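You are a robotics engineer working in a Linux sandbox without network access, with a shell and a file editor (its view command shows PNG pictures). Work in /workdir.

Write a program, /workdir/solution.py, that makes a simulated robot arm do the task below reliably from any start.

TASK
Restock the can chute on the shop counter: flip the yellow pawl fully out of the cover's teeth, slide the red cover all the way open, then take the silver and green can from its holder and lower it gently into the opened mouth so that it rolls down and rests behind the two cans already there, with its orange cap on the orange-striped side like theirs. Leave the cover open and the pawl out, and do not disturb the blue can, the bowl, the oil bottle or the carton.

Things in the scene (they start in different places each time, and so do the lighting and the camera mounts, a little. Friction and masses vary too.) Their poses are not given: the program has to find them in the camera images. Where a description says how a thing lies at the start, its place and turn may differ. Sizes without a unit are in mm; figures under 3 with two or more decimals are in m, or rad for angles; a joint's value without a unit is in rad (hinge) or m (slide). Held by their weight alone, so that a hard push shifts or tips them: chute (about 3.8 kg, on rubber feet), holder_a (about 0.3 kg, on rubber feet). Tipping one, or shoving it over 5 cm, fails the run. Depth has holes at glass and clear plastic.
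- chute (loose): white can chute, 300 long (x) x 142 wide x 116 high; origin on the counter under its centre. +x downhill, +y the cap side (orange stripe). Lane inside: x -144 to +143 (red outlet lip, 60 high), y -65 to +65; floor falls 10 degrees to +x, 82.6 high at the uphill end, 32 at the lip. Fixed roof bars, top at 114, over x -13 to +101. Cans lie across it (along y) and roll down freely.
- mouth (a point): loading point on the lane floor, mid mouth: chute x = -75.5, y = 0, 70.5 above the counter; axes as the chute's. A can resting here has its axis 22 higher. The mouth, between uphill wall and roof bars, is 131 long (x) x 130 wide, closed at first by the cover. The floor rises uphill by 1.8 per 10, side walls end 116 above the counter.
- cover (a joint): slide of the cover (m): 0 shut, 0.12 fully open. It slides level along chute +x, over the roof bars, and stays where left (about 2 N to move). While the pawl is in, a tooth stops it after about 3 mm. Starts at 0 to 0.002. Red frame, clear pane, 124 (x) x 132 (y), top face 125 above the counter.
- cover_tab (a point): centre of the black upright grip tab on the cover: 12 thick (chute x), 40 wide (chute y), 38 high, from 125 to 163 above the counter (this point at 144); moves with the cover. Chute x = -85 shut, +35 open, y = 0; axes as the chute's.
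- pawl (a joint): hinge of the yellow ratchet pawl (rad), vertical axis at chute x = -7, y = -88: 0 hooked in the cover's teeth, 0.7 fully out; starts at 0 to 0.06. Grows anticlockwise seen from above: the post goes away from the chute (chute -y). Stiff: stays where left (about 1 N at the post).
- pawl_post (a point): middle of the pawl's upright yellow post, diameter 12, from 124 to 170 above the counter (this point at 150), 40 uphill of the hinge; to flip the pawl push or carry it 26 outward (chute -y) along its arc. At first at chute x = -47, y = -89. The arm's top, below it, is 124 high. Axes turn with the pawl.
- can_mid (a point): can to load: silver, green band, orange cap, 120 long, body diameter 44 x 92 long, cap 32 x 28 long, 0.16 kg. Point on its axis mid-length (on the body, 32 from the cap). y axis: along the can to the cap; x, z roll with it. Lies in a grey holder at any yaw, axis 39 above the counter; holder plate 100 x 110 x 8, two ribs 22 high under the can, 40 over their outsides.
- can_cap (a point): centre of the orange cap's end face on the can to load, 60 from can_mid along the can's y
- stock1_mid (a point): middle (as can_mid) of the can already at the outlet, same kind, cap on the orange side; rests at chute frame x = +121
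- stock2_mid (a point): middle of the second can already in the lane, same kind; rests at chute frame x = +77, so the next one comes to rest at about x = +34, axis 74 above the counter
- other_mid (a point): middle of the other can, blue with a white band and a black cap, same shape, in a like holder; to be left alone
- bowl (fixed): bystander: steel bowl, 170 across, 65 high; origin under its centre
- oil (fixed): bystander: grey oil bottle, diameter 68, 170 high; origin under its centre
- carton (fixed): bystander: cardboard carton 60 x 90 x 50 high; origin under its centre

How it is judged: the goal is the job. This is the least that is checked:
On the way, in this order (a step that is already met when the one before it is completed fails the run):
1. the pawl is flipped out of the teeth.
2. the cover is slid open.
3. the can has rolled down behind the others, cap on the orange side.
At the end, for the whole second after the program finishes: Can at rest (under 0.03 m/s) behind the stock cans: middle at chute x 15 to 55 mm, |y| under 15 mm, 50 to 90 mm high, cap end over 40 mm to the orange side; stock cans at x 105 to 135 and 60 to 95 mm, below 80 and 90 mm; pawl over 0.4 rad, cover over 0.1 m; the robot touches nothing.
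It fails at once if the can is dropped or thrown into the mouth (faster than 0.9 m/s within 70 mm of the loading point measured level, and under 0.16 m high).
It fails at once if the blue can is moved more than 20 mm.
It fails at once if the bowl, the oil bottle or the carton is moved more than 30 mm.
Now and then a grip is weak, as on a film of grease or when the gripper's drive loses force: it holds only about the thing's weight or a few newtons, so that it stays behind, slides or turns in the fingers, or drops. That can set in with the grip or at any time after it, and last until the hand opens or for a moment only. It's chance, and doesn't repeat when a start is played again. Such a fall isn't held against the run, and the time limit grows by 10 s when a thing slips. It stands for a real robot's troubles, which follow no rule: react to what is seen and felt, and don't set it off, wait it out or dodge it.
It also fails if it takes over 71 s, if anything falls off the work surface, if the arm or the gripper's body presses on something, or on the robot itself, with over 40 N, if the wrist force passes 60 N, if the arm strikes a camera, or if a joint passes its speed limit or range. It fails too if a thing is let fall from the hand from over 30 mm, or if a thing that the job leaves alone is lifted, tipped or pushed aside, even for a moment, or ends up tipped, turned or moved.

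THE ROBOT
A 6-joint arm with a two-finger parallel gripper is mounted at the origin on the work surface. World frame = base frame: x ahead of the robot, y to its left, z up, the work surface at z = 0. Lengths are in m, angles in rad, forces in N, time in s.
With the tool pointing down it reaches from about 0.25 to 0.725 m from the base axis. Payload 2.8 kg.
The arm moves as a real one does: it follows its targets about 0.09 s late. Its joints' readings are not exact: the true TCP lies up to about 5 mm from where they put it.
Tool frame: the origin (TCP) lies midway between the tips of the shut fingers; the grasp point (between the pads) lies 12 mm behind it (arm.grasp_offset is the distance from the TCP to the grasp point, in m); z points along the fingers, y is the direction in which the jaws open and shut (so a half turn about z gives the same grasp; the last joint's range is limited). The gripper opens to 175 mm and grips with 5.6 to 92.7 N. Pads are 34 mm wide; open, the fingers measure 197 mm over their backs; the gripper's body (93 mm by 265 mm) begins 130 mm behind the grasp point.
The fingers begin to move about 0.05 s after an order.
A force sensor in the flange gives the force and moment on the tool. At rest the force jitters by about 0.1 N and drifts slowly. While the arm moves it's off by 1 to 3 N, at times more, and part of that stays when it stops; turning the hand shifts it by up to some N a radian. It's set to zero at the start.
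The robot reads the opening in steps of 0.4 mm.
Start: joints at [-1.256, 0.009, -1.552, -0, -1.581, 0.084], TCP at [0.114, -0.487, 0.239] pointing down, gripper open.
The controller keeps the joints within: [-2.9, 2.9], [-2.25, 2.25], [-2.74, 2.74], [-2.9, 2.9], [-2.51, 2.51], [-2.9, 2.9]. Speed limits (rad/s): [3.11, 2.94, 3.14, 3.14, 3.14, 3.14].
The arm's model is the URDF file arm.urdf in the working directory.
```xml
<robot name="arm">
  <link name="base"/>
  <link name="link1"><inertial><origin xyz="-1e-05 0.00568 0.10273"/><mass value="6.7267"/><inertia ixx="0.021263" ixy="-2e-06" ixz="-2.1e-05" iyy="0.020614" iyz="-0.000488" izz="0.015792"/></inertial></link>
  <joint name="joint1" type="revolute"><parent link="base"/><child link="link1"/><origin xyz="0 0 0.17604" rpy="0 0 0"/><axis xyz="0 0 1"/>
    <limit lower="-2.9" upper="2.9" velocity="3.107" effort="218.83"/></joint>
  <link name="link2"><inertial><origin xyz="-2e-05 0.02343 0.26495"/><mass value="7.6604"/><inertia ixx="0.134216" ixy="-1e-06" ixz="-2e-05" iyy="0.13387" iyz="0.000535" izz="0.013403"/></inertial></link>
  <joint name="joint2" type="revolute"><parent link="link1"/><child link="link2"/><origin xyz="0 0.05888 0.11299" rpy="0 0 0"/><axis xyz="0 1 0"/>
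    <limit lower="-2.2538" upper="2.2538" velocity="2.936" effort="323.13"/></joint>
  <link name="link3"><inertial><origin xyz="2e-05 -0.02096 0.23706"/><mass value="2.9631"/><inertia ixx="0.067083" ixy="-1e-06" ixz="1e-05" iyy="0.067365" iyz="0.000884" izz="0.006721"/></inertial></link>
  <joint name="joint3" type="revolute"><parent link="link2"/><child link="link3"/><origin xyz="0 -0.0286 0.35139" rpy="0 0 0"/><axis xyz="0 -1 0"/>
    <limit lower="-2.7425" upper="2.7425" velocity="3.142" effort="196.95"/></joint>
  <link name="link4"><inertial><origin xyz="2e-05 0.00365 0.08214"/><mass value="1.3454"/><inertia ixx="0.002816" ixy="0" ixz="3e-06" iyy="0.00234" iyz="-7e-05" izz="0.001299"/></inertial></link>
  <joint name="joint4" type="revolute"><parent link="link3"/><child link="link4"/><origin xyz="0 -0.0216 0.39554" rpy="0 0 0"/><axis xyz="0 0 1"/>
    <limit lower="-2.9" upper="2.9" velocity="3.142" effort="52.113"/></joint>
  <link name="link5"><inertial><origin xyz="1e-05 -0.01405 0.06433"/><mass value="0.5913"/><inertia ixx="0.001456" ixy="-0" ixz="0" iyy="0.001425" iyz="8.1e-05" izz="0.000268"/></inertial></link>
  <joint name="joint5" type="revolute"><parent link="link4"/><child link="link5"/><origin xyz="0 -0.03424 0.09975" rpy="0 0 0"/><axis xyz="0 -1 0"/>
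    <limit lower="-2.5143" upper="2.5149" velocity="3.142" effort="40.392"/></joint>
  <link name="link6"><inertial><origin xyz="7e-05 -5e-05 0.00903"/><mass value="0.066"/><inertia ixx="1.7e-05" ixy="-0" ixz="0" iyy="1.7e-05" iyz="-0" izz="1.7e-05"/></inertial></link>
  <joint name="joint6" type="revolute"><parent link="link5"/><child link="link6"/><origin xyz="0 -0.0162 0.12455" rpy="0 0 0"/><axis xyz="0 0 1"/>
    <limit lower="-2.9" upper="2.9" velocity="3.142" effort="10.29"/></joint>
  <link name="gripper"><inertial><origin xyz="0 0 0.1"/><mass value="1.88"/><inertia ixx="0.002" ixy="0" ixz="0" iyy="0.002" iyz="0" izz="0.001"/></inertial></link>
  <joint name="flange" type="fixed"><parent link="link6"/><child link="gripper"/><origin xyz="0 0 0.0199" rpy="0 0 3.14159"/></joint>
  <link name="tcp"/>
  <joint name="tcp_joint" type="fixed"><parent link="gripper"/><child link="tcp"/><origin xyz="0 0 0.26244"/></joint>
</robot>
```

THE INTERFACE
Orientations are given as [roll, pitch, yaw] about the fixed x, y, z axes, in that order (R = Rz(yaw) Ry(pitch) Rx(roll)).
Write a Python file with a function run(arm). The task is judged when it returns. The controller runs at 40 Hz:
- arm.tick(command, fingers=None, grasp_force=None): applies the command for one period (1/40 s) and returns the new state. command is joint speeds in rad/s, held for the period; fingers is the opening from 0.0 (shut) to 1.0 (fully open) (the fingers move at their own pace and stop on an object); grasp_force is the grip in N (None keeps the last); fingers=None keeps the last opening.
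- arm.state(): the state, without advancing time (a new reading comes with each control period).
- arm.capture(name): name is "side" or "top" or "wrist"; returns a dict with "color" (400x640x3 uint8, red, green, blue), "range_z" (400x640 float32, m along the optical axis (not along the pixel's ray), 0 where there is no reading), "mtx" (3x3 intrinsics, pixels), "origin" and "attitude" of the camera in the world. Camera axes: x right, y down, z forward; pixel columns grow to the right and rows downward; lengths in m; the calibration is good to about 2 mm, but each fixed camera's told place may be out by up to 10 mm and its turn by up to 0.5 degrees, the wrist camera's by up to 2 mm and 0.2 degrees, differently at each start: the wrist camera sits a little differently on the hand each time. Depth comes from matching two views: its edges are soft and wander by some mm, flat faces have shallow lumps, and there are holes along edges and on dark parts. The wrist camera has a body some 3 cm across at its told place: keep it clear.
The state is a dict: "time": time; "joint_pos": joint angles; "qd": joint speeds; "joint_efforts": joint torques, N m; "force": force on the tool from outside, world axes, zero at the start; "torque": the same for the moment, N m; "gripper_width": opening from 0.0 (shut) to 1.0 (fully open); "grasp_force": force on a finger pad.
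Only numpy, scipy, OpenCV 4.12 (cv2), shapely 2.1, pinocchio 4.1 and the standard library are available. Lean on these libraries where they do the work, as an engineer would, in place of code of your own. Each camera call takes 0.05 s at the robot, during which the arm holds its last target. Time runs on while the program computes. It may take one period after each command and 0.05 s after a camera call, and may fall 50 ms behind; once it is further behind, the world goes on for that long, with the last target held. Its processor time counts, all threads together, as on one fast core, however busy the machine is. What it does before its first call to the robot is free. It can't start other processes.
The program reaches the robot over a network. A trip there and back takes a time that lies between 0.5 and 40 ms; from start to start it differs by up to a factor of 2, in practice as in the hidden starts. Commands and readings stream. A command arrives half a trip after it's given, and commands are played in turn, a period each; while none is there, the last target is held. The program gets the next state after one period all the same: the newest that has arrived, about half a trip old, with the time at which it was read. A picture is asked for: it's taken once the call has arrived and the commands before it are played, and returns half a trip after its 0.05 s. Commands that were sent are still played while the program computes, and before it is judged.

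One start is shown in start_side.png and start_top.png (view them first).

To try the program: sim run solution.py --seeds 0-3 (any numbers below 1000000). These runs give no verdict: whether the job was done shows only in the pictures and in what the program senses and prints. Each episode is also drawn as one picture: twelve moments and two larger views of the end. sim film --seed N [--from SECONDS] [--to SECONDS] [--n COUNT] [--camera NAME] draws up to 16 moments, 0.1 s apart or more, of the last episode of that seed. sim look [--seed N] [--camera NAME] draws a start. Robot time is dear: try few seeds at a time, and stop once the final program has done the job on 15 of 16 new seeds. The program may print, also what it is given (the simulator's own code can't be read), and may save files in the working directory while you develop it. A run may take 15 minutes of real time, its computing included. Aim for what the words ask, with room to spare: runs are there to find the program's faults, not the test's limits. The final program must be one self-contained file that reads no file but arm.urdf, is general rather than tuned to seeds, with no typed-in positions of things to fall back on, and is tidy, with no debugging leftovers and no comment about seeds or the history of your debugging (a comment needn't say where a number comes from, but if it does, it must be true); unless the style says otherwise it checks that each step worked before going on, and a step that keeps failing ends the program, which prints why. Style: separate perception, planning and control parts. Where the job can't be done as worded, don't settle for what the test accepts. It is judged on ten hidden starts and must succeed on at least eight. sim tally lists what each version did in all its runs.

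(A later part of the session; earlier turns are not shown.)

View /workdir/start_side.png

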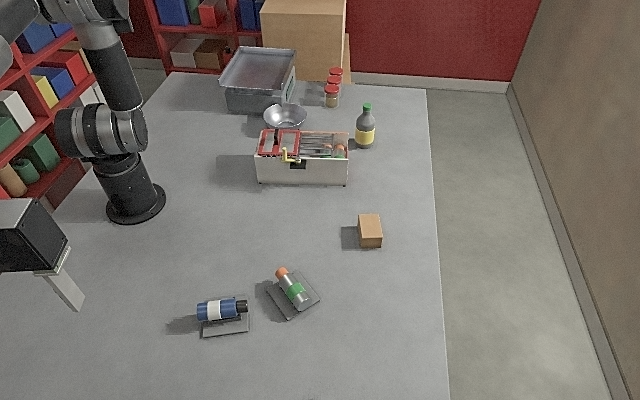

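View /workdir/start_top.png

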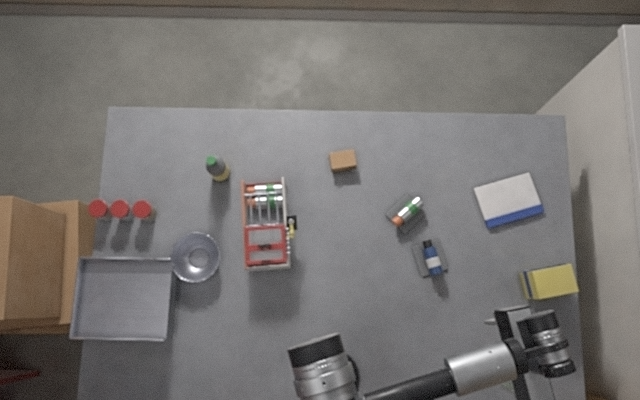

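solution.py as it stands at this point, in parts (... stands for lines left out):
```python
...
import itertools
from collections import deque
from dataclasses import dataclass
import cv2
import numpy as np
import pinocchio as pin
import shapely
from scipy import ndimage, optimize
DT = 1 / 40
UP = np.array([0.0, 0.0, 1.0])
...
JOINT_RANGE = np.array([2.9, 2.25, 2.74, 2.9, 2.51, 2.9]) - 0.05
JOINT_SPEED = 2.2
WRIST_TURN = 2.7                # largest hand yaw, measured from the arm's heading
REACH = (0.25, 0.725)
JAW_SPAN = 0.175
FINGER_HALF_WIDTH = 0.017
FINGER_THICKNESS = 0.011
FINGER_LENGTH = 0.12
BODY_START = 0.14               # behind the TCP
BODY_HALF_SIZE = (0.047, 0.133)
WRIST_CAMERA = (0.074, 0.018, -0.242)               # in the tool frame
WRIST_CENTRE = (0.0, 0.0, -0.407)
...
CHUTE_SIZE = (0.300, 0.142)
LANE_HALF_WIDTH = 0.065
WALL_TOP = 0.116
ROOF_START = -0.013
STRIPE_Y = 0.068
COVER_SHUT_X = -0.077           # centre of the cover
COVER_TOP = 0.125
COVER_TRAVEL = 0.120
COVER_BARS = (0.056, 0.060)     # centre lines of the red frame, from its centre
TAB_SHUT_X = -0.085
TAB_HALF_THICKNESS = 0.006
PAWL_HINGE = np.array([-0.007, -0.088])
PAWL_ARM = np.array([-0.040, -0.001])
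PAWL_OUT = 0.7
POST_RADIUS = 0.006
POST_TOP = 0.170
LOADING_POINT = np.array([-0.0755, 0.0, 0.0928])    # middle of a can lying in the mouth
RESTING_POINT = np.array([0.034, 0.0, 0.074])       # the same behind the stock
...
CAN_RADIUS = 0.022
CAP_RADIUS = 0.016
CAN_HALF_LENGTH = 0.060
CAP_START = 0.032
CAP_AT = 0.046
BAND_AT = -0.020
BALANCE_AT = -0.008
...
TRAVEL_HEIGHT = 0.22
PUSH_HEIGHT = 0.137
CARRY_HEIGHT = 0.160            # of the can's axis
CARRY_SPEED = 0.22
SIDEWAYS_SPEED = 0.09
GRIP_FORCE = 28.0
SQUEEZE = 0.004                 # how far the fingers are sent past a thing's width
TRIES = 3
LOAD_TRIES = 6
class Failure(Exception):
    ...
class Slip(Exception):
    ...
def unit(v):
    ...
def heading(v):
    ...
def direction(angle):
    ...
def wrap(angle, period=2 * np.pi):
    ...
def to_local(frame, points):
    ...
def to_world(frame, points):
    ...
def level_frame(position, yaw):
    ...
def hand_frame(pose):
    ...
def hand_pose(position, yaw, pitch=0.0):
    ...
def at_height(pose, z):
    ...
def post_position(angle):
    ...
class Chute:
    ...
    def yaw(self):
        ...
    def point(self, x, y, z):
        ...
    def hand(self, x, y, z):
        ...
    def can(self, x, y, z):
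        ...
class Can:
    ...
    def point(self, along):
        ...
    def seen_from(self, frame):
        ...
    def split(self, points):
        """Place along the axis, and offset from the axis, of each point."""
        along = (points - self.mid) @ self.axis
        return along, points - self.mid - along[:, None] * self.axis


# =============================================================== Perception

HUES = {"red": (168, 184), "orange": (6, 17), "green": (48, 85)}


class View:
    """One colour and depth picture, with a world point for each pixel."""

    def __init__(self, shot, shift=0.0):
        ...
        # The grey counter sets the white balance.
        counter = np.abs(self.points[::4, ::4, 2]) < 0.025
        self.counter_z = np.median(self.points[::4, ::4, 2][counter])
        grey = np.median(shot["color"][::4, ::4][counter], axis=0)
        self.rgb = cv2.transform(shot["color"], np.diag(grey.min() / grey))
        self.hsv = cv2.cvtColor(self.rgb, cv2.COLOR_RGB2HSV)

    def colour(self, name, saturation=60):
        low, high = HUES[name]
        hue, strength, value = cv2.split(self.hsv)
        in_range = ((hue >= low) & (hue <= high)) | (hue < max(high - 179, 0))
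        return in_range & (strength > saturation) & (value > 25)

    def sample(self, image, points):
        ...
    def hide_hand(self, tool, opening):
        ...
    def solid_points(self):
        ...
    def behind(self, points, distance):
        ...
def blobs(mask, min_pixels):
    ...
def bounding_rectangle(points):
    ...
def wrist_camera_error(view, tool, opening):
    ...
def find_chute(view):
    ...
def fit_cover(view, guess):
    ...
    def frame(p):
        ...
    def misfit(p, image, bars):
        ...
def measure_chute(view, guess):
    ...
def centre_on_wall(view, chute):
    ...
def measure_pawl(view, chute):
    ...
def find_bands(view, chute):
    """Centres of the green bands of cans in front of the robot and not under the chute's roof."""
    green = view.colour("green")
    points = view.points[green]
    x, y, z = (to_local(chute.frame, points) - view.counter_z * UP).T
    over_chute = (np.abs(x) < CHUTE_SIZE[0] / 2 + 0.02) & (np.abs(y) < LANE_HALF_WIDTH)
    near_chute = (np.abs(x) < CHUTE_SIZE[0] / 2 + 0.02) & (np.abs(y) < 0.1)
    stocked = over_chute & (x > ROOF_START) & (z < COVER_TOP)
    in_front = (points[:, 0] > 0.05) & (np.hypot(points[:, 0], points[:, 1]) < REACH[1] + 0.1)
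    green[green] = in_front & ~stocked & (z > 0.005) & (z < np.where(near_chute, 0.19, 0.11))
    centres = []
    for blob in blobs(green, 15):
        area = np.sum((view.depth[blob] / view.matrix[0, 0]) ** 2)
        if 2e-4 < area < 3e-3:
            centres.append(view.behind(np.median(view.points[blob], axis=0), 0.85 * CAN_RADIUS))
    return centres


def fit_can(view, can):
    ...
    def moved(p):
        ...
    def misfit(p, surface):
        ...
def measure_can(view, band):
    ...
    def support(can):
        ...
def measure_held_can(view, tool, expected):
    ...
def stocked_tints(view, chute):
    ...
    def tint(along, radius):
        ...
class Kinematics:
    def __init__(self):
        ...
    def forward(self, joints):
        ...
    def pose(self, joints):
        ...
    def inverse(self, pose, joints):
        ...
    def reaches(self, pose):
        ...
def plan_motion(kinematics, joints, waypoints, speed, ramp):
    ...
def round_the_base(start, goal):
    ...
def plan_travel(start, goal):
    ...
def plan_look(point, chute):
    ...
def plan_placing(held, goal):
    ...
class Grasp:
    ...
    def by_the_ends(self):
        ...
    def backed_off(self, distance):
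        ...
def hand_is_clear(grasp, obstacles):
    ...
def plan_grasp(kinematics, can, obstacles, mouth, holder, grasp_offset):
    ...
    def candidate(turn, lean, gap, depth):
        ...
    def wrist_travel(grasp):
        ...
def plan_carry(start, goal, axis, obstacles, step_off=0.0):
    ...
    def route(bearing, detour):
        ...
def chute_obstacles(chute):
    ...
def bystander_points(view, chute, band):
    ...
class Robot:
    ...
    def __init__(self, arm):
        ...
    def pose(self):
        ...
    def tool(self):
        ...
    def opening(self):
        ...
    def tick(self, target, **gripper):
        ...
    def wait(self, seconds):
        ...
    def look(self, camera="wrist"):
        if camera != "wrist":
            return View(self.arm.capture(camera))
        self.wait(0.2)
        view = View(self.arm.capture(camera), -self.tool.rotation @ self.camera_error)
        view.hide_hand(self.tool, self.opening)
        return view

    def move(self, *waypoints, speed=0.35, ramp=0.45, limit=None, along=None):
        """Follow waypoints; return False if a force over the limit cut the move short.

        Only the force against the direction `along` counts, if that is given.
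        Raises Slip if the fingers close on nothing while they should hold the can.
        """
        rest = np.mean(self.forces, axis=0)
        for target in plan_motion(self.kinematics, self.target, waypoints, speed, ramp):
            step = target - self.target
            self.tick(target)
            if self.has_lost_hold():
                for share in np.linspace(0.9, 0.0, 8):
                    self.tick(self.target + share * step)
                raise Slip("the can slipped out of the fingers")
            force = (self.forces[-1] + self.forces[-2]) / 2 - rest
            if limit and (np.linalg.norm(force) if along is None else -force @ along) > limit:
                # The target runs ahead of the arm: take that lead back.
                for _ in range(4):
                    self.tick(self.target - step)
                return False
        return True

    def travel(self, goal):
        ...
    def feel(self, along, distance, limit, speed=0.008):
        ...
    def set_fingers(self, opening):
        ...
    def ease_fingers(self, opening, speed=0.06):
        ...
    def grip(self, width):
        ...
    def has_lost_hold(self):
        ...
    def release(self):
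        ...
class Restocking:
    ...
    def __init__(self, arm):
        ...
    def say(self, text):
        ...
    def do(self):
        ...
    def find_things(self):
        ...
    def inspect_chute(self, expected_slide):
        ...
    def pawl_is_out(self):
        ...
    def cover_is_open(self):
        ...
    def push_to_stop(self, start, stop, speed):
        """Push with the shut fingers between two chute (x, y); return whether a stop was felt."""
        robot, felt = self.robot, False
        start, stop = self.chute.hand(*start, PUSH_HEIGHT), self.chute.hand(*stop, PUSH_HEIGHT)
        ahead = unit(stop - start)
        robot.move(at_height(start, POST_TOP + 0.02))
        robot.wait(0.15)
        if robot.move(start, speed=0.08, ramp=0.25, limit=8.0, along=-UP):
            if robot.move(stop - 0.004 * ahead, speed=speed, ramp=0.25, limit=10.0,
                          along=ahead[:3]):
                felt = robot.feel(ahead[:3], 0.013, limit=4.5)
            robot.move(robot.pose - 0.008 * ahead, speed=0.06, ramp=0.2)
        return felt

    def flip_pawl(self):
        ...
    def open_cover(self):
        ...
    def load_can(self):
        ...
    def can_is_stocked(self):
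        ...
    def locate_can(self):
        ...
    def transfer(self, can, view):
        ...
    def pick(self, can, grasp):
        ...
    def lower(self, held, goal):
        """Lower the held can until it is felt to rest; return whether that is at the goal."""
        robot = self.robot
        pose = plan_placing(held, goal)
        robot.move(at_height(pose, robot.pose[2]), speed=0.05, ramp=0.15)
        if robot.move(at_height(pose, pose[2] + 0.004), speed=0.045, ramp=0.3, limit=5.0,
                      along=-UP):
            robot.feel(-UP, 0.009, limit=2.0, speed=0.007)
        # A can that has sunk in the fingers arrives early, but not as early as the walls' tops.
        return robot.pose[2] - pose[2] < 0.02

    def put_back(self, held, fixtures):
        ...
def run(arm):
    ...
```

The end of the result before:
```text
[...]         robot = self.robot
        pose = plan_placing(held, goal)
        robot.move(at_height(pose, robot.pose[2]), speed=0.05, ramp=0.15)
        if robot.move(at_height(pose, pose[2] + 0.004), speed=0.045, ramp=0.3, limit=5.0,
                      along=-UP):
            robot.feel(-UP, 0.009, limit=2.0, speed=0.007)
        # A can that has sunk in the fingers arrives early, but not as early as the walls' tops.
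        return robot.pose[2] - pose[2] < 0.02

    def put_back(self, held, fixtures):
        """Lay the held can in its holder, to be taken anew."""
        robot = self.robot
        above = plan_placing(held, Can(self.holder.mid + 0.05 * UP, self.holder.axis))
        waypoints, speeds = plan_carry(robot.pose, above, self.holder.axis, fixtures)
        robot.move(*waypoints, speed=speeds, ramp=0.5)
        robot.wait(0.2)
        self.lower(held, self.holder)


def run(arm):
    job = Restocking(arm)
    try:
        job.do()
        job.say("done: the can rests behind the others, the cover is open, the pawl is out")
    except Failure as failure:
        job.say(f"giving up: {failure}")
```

```bash
cd /workdir; cat > bd.py <<'E'
import pickle
from solution import *
np.set_printoptions(suppress=True,precision=0,linewidth=200)
ims=[]
for tag in '01701 71178 69282 11242 75906 34547 77384 53366 55549 59797 09590 14371 65426 56802 08953 23639'.split():
  log,shots=pickle.load(open(f'data/r{tag}.pkl','rb'))
  g=find_chute(View(shots[1][2])); v=View(shots[6][2]); true=find_bands(v,g)[0]; row=[];o=[]
  for i in(1,2):
    v=View(shots[i][2]); u=v.matrix@to_local(v.camera,true); x,y=int(u[0]/u[2]),int(u[1]/u[2])
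    m=np.linalg.norm(v.points-true,axis=-1)<.045; hs=v.hsv[m&(abs(v.hsv[...,0].astype(int)-65)<35)]; hs=hs[np.argsort(hs[:,1])[-60:]]
    o.append(f"hsv{np.median(hs,0)} {[ (b-true)*1e3 for b in find_bands(v,g)]}")
    if i==1: o.append('red %d'%(v.colour('red',40)&(np.linalg.norm(v.points-g.point(-.077,0,.125),axis=-1)<.12)).sum())
    row.append(cv2.resize(cv2.getRectSubPix(v.rgb[...,::-1].copy(),(60,60),(x,y)),None,fx=4,fy=4,interpolation=0))
  print(tag,*o); ims.append(np.hstack(row))
cv2.imwrite('m.png',np.vstack([np.hstack(ims[i:i+4]) for i in range(0,16,4)]))
E
python3 bd.py
```

View /workdir/m.png

```text
01701 hsv[ 65.  52. 115.] [] red 876 hsv[ 67.  78. 144.] [array([-6.,  3.,  1.]), array([  8.,  -9., -11.])]
71178 hsv[65. 66. 98.] [array([-20., -17.,  -5.])] red 906 hsv[ 66.  83. 137.] [array([ 2., -2., -1.])]
69282 hsv[ 64.  75. 121.] [array([-13.,   2.,  -4.])] red 926 hsv[ 66.  92. 155.] [array([-11.,   7.,   3.])]
11242 hsv[ 66.  78. 123.] [array([-7.,  0.,  1.])] red 865 hsv[ 66.  93. 154.] [array([-9.,  2., -4.])]
75906 hsv[ 66.  81. 145.] [array([-22.,   7., -12.])] red 802 hsv[ 66.  93. 190.] [array([-6.,  0., -7.])]
34547 hsv[ 66.  85. 135.] [array([11.,  0.,  4.])] red 886 hsv[ 66.  88. 168.] [array([-11.,   2.,  -2.])]
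77384 hsv[ 64.  76. 112.] [array([-9.,  2., -2.])] red 809 hsv[ 64.  67. 133.] [array([-10.,   8.,   6.])]
53366 hsv[ 66.  82. 124.] [array([-13.,  -1.,  -4.])] red 844 hsv[ 67.  75. 148.] [array([-4., -6.,  8.])]
55549 hsv[ 64.  60. 112.] [array([13.,  6.,  4.])] red 911 hsv[ 65.  81. 146.] [array([-7.,  3.,  8.]), array([10., -8., -2.])]
59797 hsv[ 63.  88. 124.] [array([ -9., -13.,   5.])] red 897 hsv[ 64.  92. 171.] [array([-1.,  2., -5.])]
09590 hsv[ 64.  76. 116.] [array([-16.,   1., -13.])] red 833 hsv[ 63.  64. 167.] [array([-14.,   1.,   7.])]
14371 hsv[ 65.  82. 131.] [array([-6., -1., -6.])] red 886 hsv[ 65.  88. 185.] [array([-9., -4.,  7.])]
65426 hsv[ 65.  72. 130.] [array([-3., -2.,  3.])] red 862 hsv[ 65. 100.  57.] [array([ 0.,  4., -0.])]
56802 hsv[ 64.  80. 118.] [array([  2., -11.,  -3.])] red 839 hsv[ 65.  93. 138.] [array([-8.,  7.,  4.])]
08953 hsv[ 64.  84. 136.] [array([-11., -14.,   2.])] red 825 hsv[ 65.  83. 168.] [array([ -7., -11.,   2.])]
23639 hsv[ 64.  64. 116.] [array([  1., -13.,   5.])] red 860 hsv[ 65.  90. 125.] [array([4., 7., 5.])]
```

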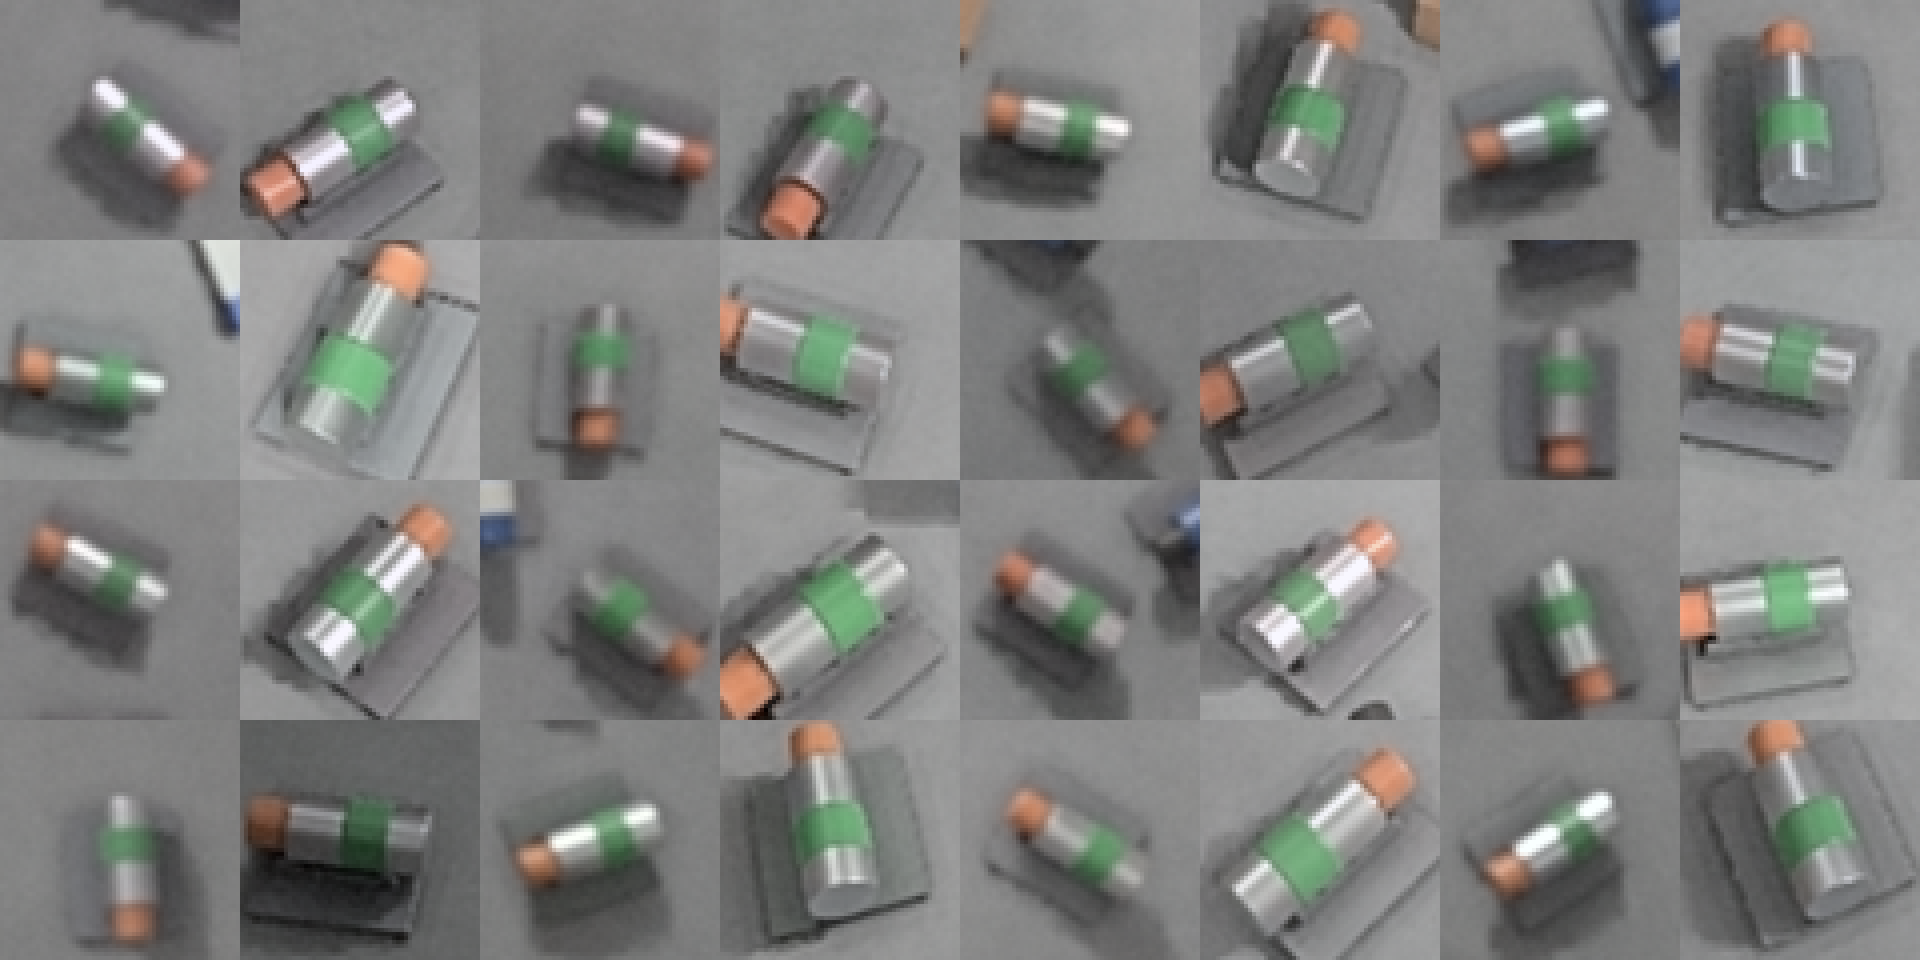

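```bash
cd /workdir; sed -i 's/    green = view.colour("green")$/    green = view.colour("green", 38)/' solution.py; python3 bd.py | cut -c1-170; cat > hue.py <<'E'
import pickle
from solution import *
np.set_printoptions(suppress=True,precision=0,linewidth=200)
def st(v,P):
    u=to_local(v.camera,P)@v.matrix.T; h=v.hsv[np.round(u[:,1]/u[:,2]).astype(int),np.round(u[:,0]/u[:,2]).astype(int)].astype(float); h[:,0]=(h[:,0]+40)%180-40
    return 'h%s s%s v%d'%(np.percentile(h[:,0],[10,90]),np.percentile(h[:,1],[10,50]),np.percentile(h[:,2],10))
for tag in '01701 71178 69282 11242 75906 34547 77384 53366 55549 59797 09590 14371 65426 56802 08953 23639'.split():
  log,shots=pickle.load(open(f'data/r{tag}.pkl','rb'))
  g=find_chute(View(shots[1][2])); v=View(shots[5][2]); ch=measure_chute(v,g); t=np.linspace(0,1,40)
  a=st(v,to_world(ch.frame,np.c_[-.147+.1*t,t*0+.068,t*0+.116])); b=st(v,to_world(ch.frame,np.c_[t*0-.013,t*.11-.055,t*0+.125]))
  v=View(shots[6][2]); bs=find_bands(v,ch); c=measure_can(v,bs[0])
  print(tag,len(bs),'stripe',a,'| cover',b,'| cap',st(v,c.mid+np.outer(.037+.018*t,c.axis)+.016*UP),'| band',st(v,c.mid+np.outer(-.03+.02*t,c.axis)+.022*UP))
E
python3 hue.py
```

```text
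01701 hsv[ 65.  52. 115.] [array([-3., -4., -6.])] red 876 hsv[ 67.  78. 144.] [array([ 1., -1., -7.])]
71178 hsv[65. 66. 98.] [array([-16., -18.,  -5.])] red 906 hsv[ 66.  83. 137.] [array([ 3., -1., -1.])]
69282 hsv[ 64.  75. 121.] [array([-12.,   1.,  -7.])] red 926 hsv[ 66.  92. 155.] [array([-9.,  7.,  3.])]
11242 hsv[ 66.  78. 123.] [array([-7., -0.,  1.])] red 865 hsv[ 66.  93. 154.] [array([-8.,  3., -5.])]
75906 hsv[ 66.  81. 145.] [array([-20.,   7., -13.])] red 802 hsv[ 66.  93. 190.] [array([-5.,  1., -8.])]
34547 hsv[ 66.  85. 135.] [array([11.,  1.,  3.])] red 886 hsv[ 66.  88. 168.] [array([-12.,   1.,  -3.])]
77384 hsv[ 64.  76. 114.] [array([-9.,  2., -3.])] red 809 hsv[ 64.  67. 133.] [array([-10.,   8.,   5.])]
53366 hsv[ 66.  82. 124.] [array([-13.,  -2.,  -4.])] red 844 hsv[ 67.  75. 148.] [array([-6., -7.,  7.])]
55549 hsv[ 64.  60. 112.] [array([10.,  7.,  3.])] red 911 hsv[ 65.  81. 146.] [array([-6.,  3.,  5.])]
59797 hsv[ 63.  88. 124.] [array([-10., -15.,   4.])] red 897 hsv[ 64.  92. 171.] [array([-1.,  1., -6.])]
09590 hsv[ 64.  76. 116.] [array([-13.,   0., -16.])] red 833 hsv[ 63.  64. 167.] [array([-6., -3.,  4.])]
14371 hsv[ 65.  82. 131.] [array([-6., -1., -8.])] red 886 hsv[ 65.  88. 185.] [array([-9., -4.,  5.])]
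65426 hsv[ 65.  72. 130.] [array([-2., -5.,  2.])] red 862 hsv[ 65. 100.  57.] [array([ 0.,  4., -1.])]
56802 hsv[ 64.  80. 118.] [array([  2., -10.,  -3.])] red 839 hsv[ 65.  93. 138.] [array([-9.,  8.,  4.])]
08953 hsv[ 64.  84. 137.] [array([-14., -15.,   1.])] red 825 hsv[ 65.  83. 168.] [array([ -7., -11.,   1.])]
23639 hsv[ 64.  64. 116.] [array([  6., -10.,   3.])] red 860 hsv[ 65.  90. 127.] [array([5., 8., 5.])]
01701 2 stripe h[7. 7.] s[ 93. 100.] v213 | cover h[-1. -1.] s[109. 113.] v202 | cap h[7. 8.] s[113. 116.] v215 | band h[66. 66.] s[70. 72.] v164
71178 1 stripe h[7. 7.] s[ 96. 102.] v216 | cover h[-1.  0.] s[108. 112.] v191 | cap h[7. 8.] s[115. 116.] v218 | band h[65. 65.] s[71. 72.] v161
69282 1 stripe h[ 9. 10.] s[101. 103.] v208 | cover h[0. 0.] s[127. 132.] v177 | cap h[10. 10.] s[128. 134.] v209 | band h[65. 65.] s[91. 92.] v163
11242 1 stripe h[9. 9.] s[ 98. 102.] v198 | cover h[0. 0.] s[104. 106.] v167 | cap h[9. 9.] s[115. 119.] v194 | band h[65. 66.] s[83. 86.] v164
75906 1 stripe h[10. 10.] s[98. 99.] v220 | cover h[0. 1.] s[97. 99.] v186 | cap h[10. 10.] s[113. 123.] v213 | band h[65. 65.] s[86. 87.] v164
34547 1 stripe h[9. 9.] s[92. 94.] v214 | cover h[0. 0.] s[108. 110.] v176 | cap h[9. 9.] s[107. 117.] v207 | band h[66. 67.] s[84. 89.] v166
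77384 1 stripe h[9. 9.] s[93. 96.] v218 | cover h[1. 1.] s[111. 114.] v125 | cap h[ 9. 10.] s[124. 130.] v206 | band h[64. 65.] s[81. 83.] v174
53366 1 stripe h[7. 7.] s[ 96. 100.] v210 | cover h[-1.  0.] s[123. 128.] v114 | cap h[8. 8.] s[126. 131.] v166 | band h[66. 67.] s[87. 91.] v162
55549 1 stripe h[9. 9.] s[91. 94.] v221 | cover h[0. 0.] s[114. 116.] v174 | cap h[10. 10.] s[111. 118.] v230 | band h[64. 65.] s[77. 78.] v172
59797 1 stripe h[ 9. 10.] s[100. 105.] v206 | cover h[1. 1.] s[119. 122.] v121 | cap h[10. 10.] s[128. 133.] v210 | band h[63. 63.] s[88. 90.] v175
09590 1 stripe h[8. 8.] s[93. 96.] v224 | cover h[0. 1.] s[114. 119.] v139 | cap h[8. 9.] s[117. 120.] v248 | band h[63. 63.] s[73. 74.] v179
14371 1 stripe h[9. 9.] s[106. 107.] v217 | cover h[0. 1.] s[112. 116.] v167 | cap h[9. 9.] s[130. 135.] v220 | band h[65. 65.] s[94. 96.] v169
65426 1 stripe h[ 9. 10.] s[92. 97.] v234 | cover h[0. 0.] s[108. 111.] v159 | cap h[ 9. 10.] s[117. 124.] v191 | band h[66. 66.] s[83. 86.] v174
56802 1 stripe h[11. 11.] s[89. 94.] v233 | cover h[1. 1.] s[124. 128.] v135 | cap h[11. 12.] s[101. 110.] v214 | band h[64. 65.] s[90. 91.] v186
08953 1 stripe h[10. 10.] s[ 97. 103.] v225 | cover h[0. 1.] s[126. 130.] v128 | cap h[10. 10.] s[119. 124.] v235 | band h[64. 64.] s[85. 86.] v183
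23639 1 stripe h[ 9. 10.] s[86. 96.] v226 | cover h[0. 0.] s[122. 125.] v143 | cap h[10. 12.] s[44. 69.] v192 | band h[65. 65.] s[90. 91.] v163
```

```bash
cd /workdir; python3 - <<'E'
import pickle
from solution import *
log,shots=pickle.load(open('data/r01701.pkl','rb'))
g=find_chute(View(shots[1][2])); ch=measure_chute(View(shots[5][2]),g); v=View(shots[6][2])
for b in find_bands(v,ch):
    m=v.colour('green',38)&(np.linalg.norm(v.points-b,axis=-1)<.04); print(b,to_local(ch.frame,b),m.sum(),np.median(v.hsv[m],0),measure_can(v,b))
E
```

```text
[ 0.42202213 -0.16375508  0.04239928] [ 0.01038384 -0.29772473  0.04149716] 538 [ 66.   64.  161.5] Can(mid=array([ 0.41445405, -0.18409105,  0.03993123]), axis=array([-0.63431382, -0.7730449 , -0.00689644]))
[ 0.43921335 -0.17840497  0.03814262] [ 0.03077553 -0.3074374   0.0372405 ] 538 [ 66.   64.  161.5] Can(mid=array([ 0.41449812, -0.1841044 ,  0.0399403 ]), axis=array([-0.63149441, -0.77535353, -0.00645955]))
```

```bash
cd /workdir; python3 - <<'E'
s=open('solution.py').read()
def rep(a,b):
    global s
    assert s.count(a)==1,a
    s=s.replace(a,b)
rep('{"red": (168, 184), "orange": (6, 17),','{"red": (168, 183), "orange": (4, 18),')
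rep("saturation=60","saturation=45")
for c in("red","orange","green"): s=s.replace('colour("%s", 45)'%c,'colour("%s")'%c)
rep("(np.linalg.norm(force) if along is None else -force @ along) > limit","-force @ along > limit")
rep("limit=None, along=None","limit=None, along=-UP")
rep("`along` counts, if that is given.","`along` counts.")
rep("limit=8.0, along=-UP)","limit=8.0)")
rep("limit=5.0,\n                      along=-UP)","limit=5.0)")
open('solution.py','w').write(s)
E
python3 hue.py | wc -l; sim run solution.py --seeds 100-107
```

```text
16
seed 100: ran (34.19 s)
  peaks (forces smoothed over 0.04 s; joint_speed as a share of its limit): {'wrist_N': 11.45, 'joint_speed': 0.59}
  printed:
      2.4 s  pawl at 0.02 rad, cover at 0 mm
      8.1 s  pawl at 0.67 rad, cover at -0 mm
     14.3 s  pawl at 0.64 rad, cover at 119 mm
     32.8 s  pawl at 0.69 rad, cover at 120 mm
     32.8 s  done: the can rests behind the others, the cover is open, the pawl is out
seed 101: ran (33.55 s)
  peaks (forces smoothed over 0.04 s; joint_speed as a share of its limit): {'wrist_N': 10.06, 'joint_speed': 0.52}
  printed:
      2.4 s  pawl at 0.02 rad, cover at -0 mm
      8.1 s  pawl at 0.67 rad, cover at 0 mm
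     14.3 s  pawl at 0.69 rad, cover at 120 mm
     32.2 s  pawl at 0.66 rad, cover at 120 mm
     32.2 s  done: the can rests behind the others, the cover is open, the pawl is out
seed 102: ran (36.24 s)
  peaks (forces smoothed over 0.04 s; joint_speed as a share of its limit): {'wrist_N': 10.86, 'joint_speed': 0.55}
  printed:
      2.4 s  pawl at -0.03 rad, cover at -0 mm
      8.2 s  pawl at 0.64 rad, cover at -0 mm
     14.5 s  pawl at 0.64 rad, cover at 119 mm
     34.9 s  pawl at 0.67 rad, cover at 119 mm
     34.9 s  done: the can rests behind the others, the cover is open, the pawl is out
seed 103: ran (35.1 s)
  peaks (forces smoothed over 0.04 s; joint_speed as a share of its limit): {'wrist_N': 11.22, 'joint_speed': 0.58}
  printed:
      2.5 s  pawl at -0.01 rad, cover at 2 mm
      8.4 s  pawl at 0.66 rad, cover at 0 mm
     14.6 s  pawl at 0.68 rad, cover at 120 mm
     33.7 s  pawl at 0.67 rad, cover at 120 mm
     33.7 s  done: the can rests behind the others, the cover is open, the pawl is out
seed 104: ran (36.53 s)
  peaks (forces smoothed over 0.04 s; joint_speed as a share of its limit): {'wrist_N': 10.76, 'joint_speed': 0.6}
  printed:
      2.7 s  pawl at -0.02 rad, cover at -0 mm
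      8.5 s  pawl at 0.65 rad, cover at 0 mm
     14.8 s  pawl at 0.65 rad, cover at 119 mm
     35.1 s  pawl at 0.65 rad, cover at 119 mm
     35.1 s  done: the can rests behind the others, the cover is open, the pawl is out
seed 105: ran (33.22 s)
  peaks (forces smoothed over 0.04 s; joint_speed as a share of its limit): {'wrist_N': 10.96, 'joint_speed': 0.54}
  printed:
      2.5 s  pawl at -0.01 rad, cover at 0 mm
      8.3 s  pawl at 0.63 rad, cover at -1 mm
     14.5 s  pawl at 0.65 rad, cover at 118 mm
     31.8 s  pawl at 0.64 rad, cover at 119 mm
     31.8 s  done: the can rests behind the others, the cover is open, the pawl is out
seed 106: ran (34.57 s)
  peaks (forces smoothed over 0.04 s; joint_speed as a share of its limit): {'wrist_N': 11.73, 'joint_speed': 0.58}
  printed:
      2.4 s  pawl at 0.04 rad, cover at 2 mm
      8.2 s  pawl at 0.69 rad, cover at 1 mm
     14.5 s  pawl at 0.71 rad, cover at 120 mm
     33.2 s  pawl at 0.68 rad, cover at 120 mm
     33.2 s  done: the can rests behind the others, the cover is open, the pawl is out
seed 107: ran (34.84 s)
  peaks (forces smoothed over 0.04 s; joint_speed as a share of its limit): {'wrist_N': 10.26, 'joint_speed': 0.55}
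  printed:
      2.3 s  pawl at -0.02 rad, cover at -0 mm
      8.1 s  pawl at 0.66 rad, cover at 0 mm
     14.3 s  pawl at 0.64 rad, cover at 119 mm
     33.5 s  pawl at 0.63 rad, cover at 119 mm
     33.5 s  done: the can rests behind the others, the cover is open, the pawl is out
seed 100 drawn, picture: /workdir/pics/film_35_100.png
seed 101 drawn, picture: /workdir/pics/film_35_101.png
seed 102 drawn, picture: /workdir/pics/film_35_102.png
seed 103 drawn, picture: /workdir/pics/film_35_103.png
seed 104 drawn, picture: /workdir/pics/film_35_104.png
seed 105 drawn, picture: /workdir/pics/film_35_105.png
seed 106 drawn, picture: /workdir/pics/film_35_106.png
seed 107 drawn, picture: /workdir/pics/film_35_107.png
8 run
```

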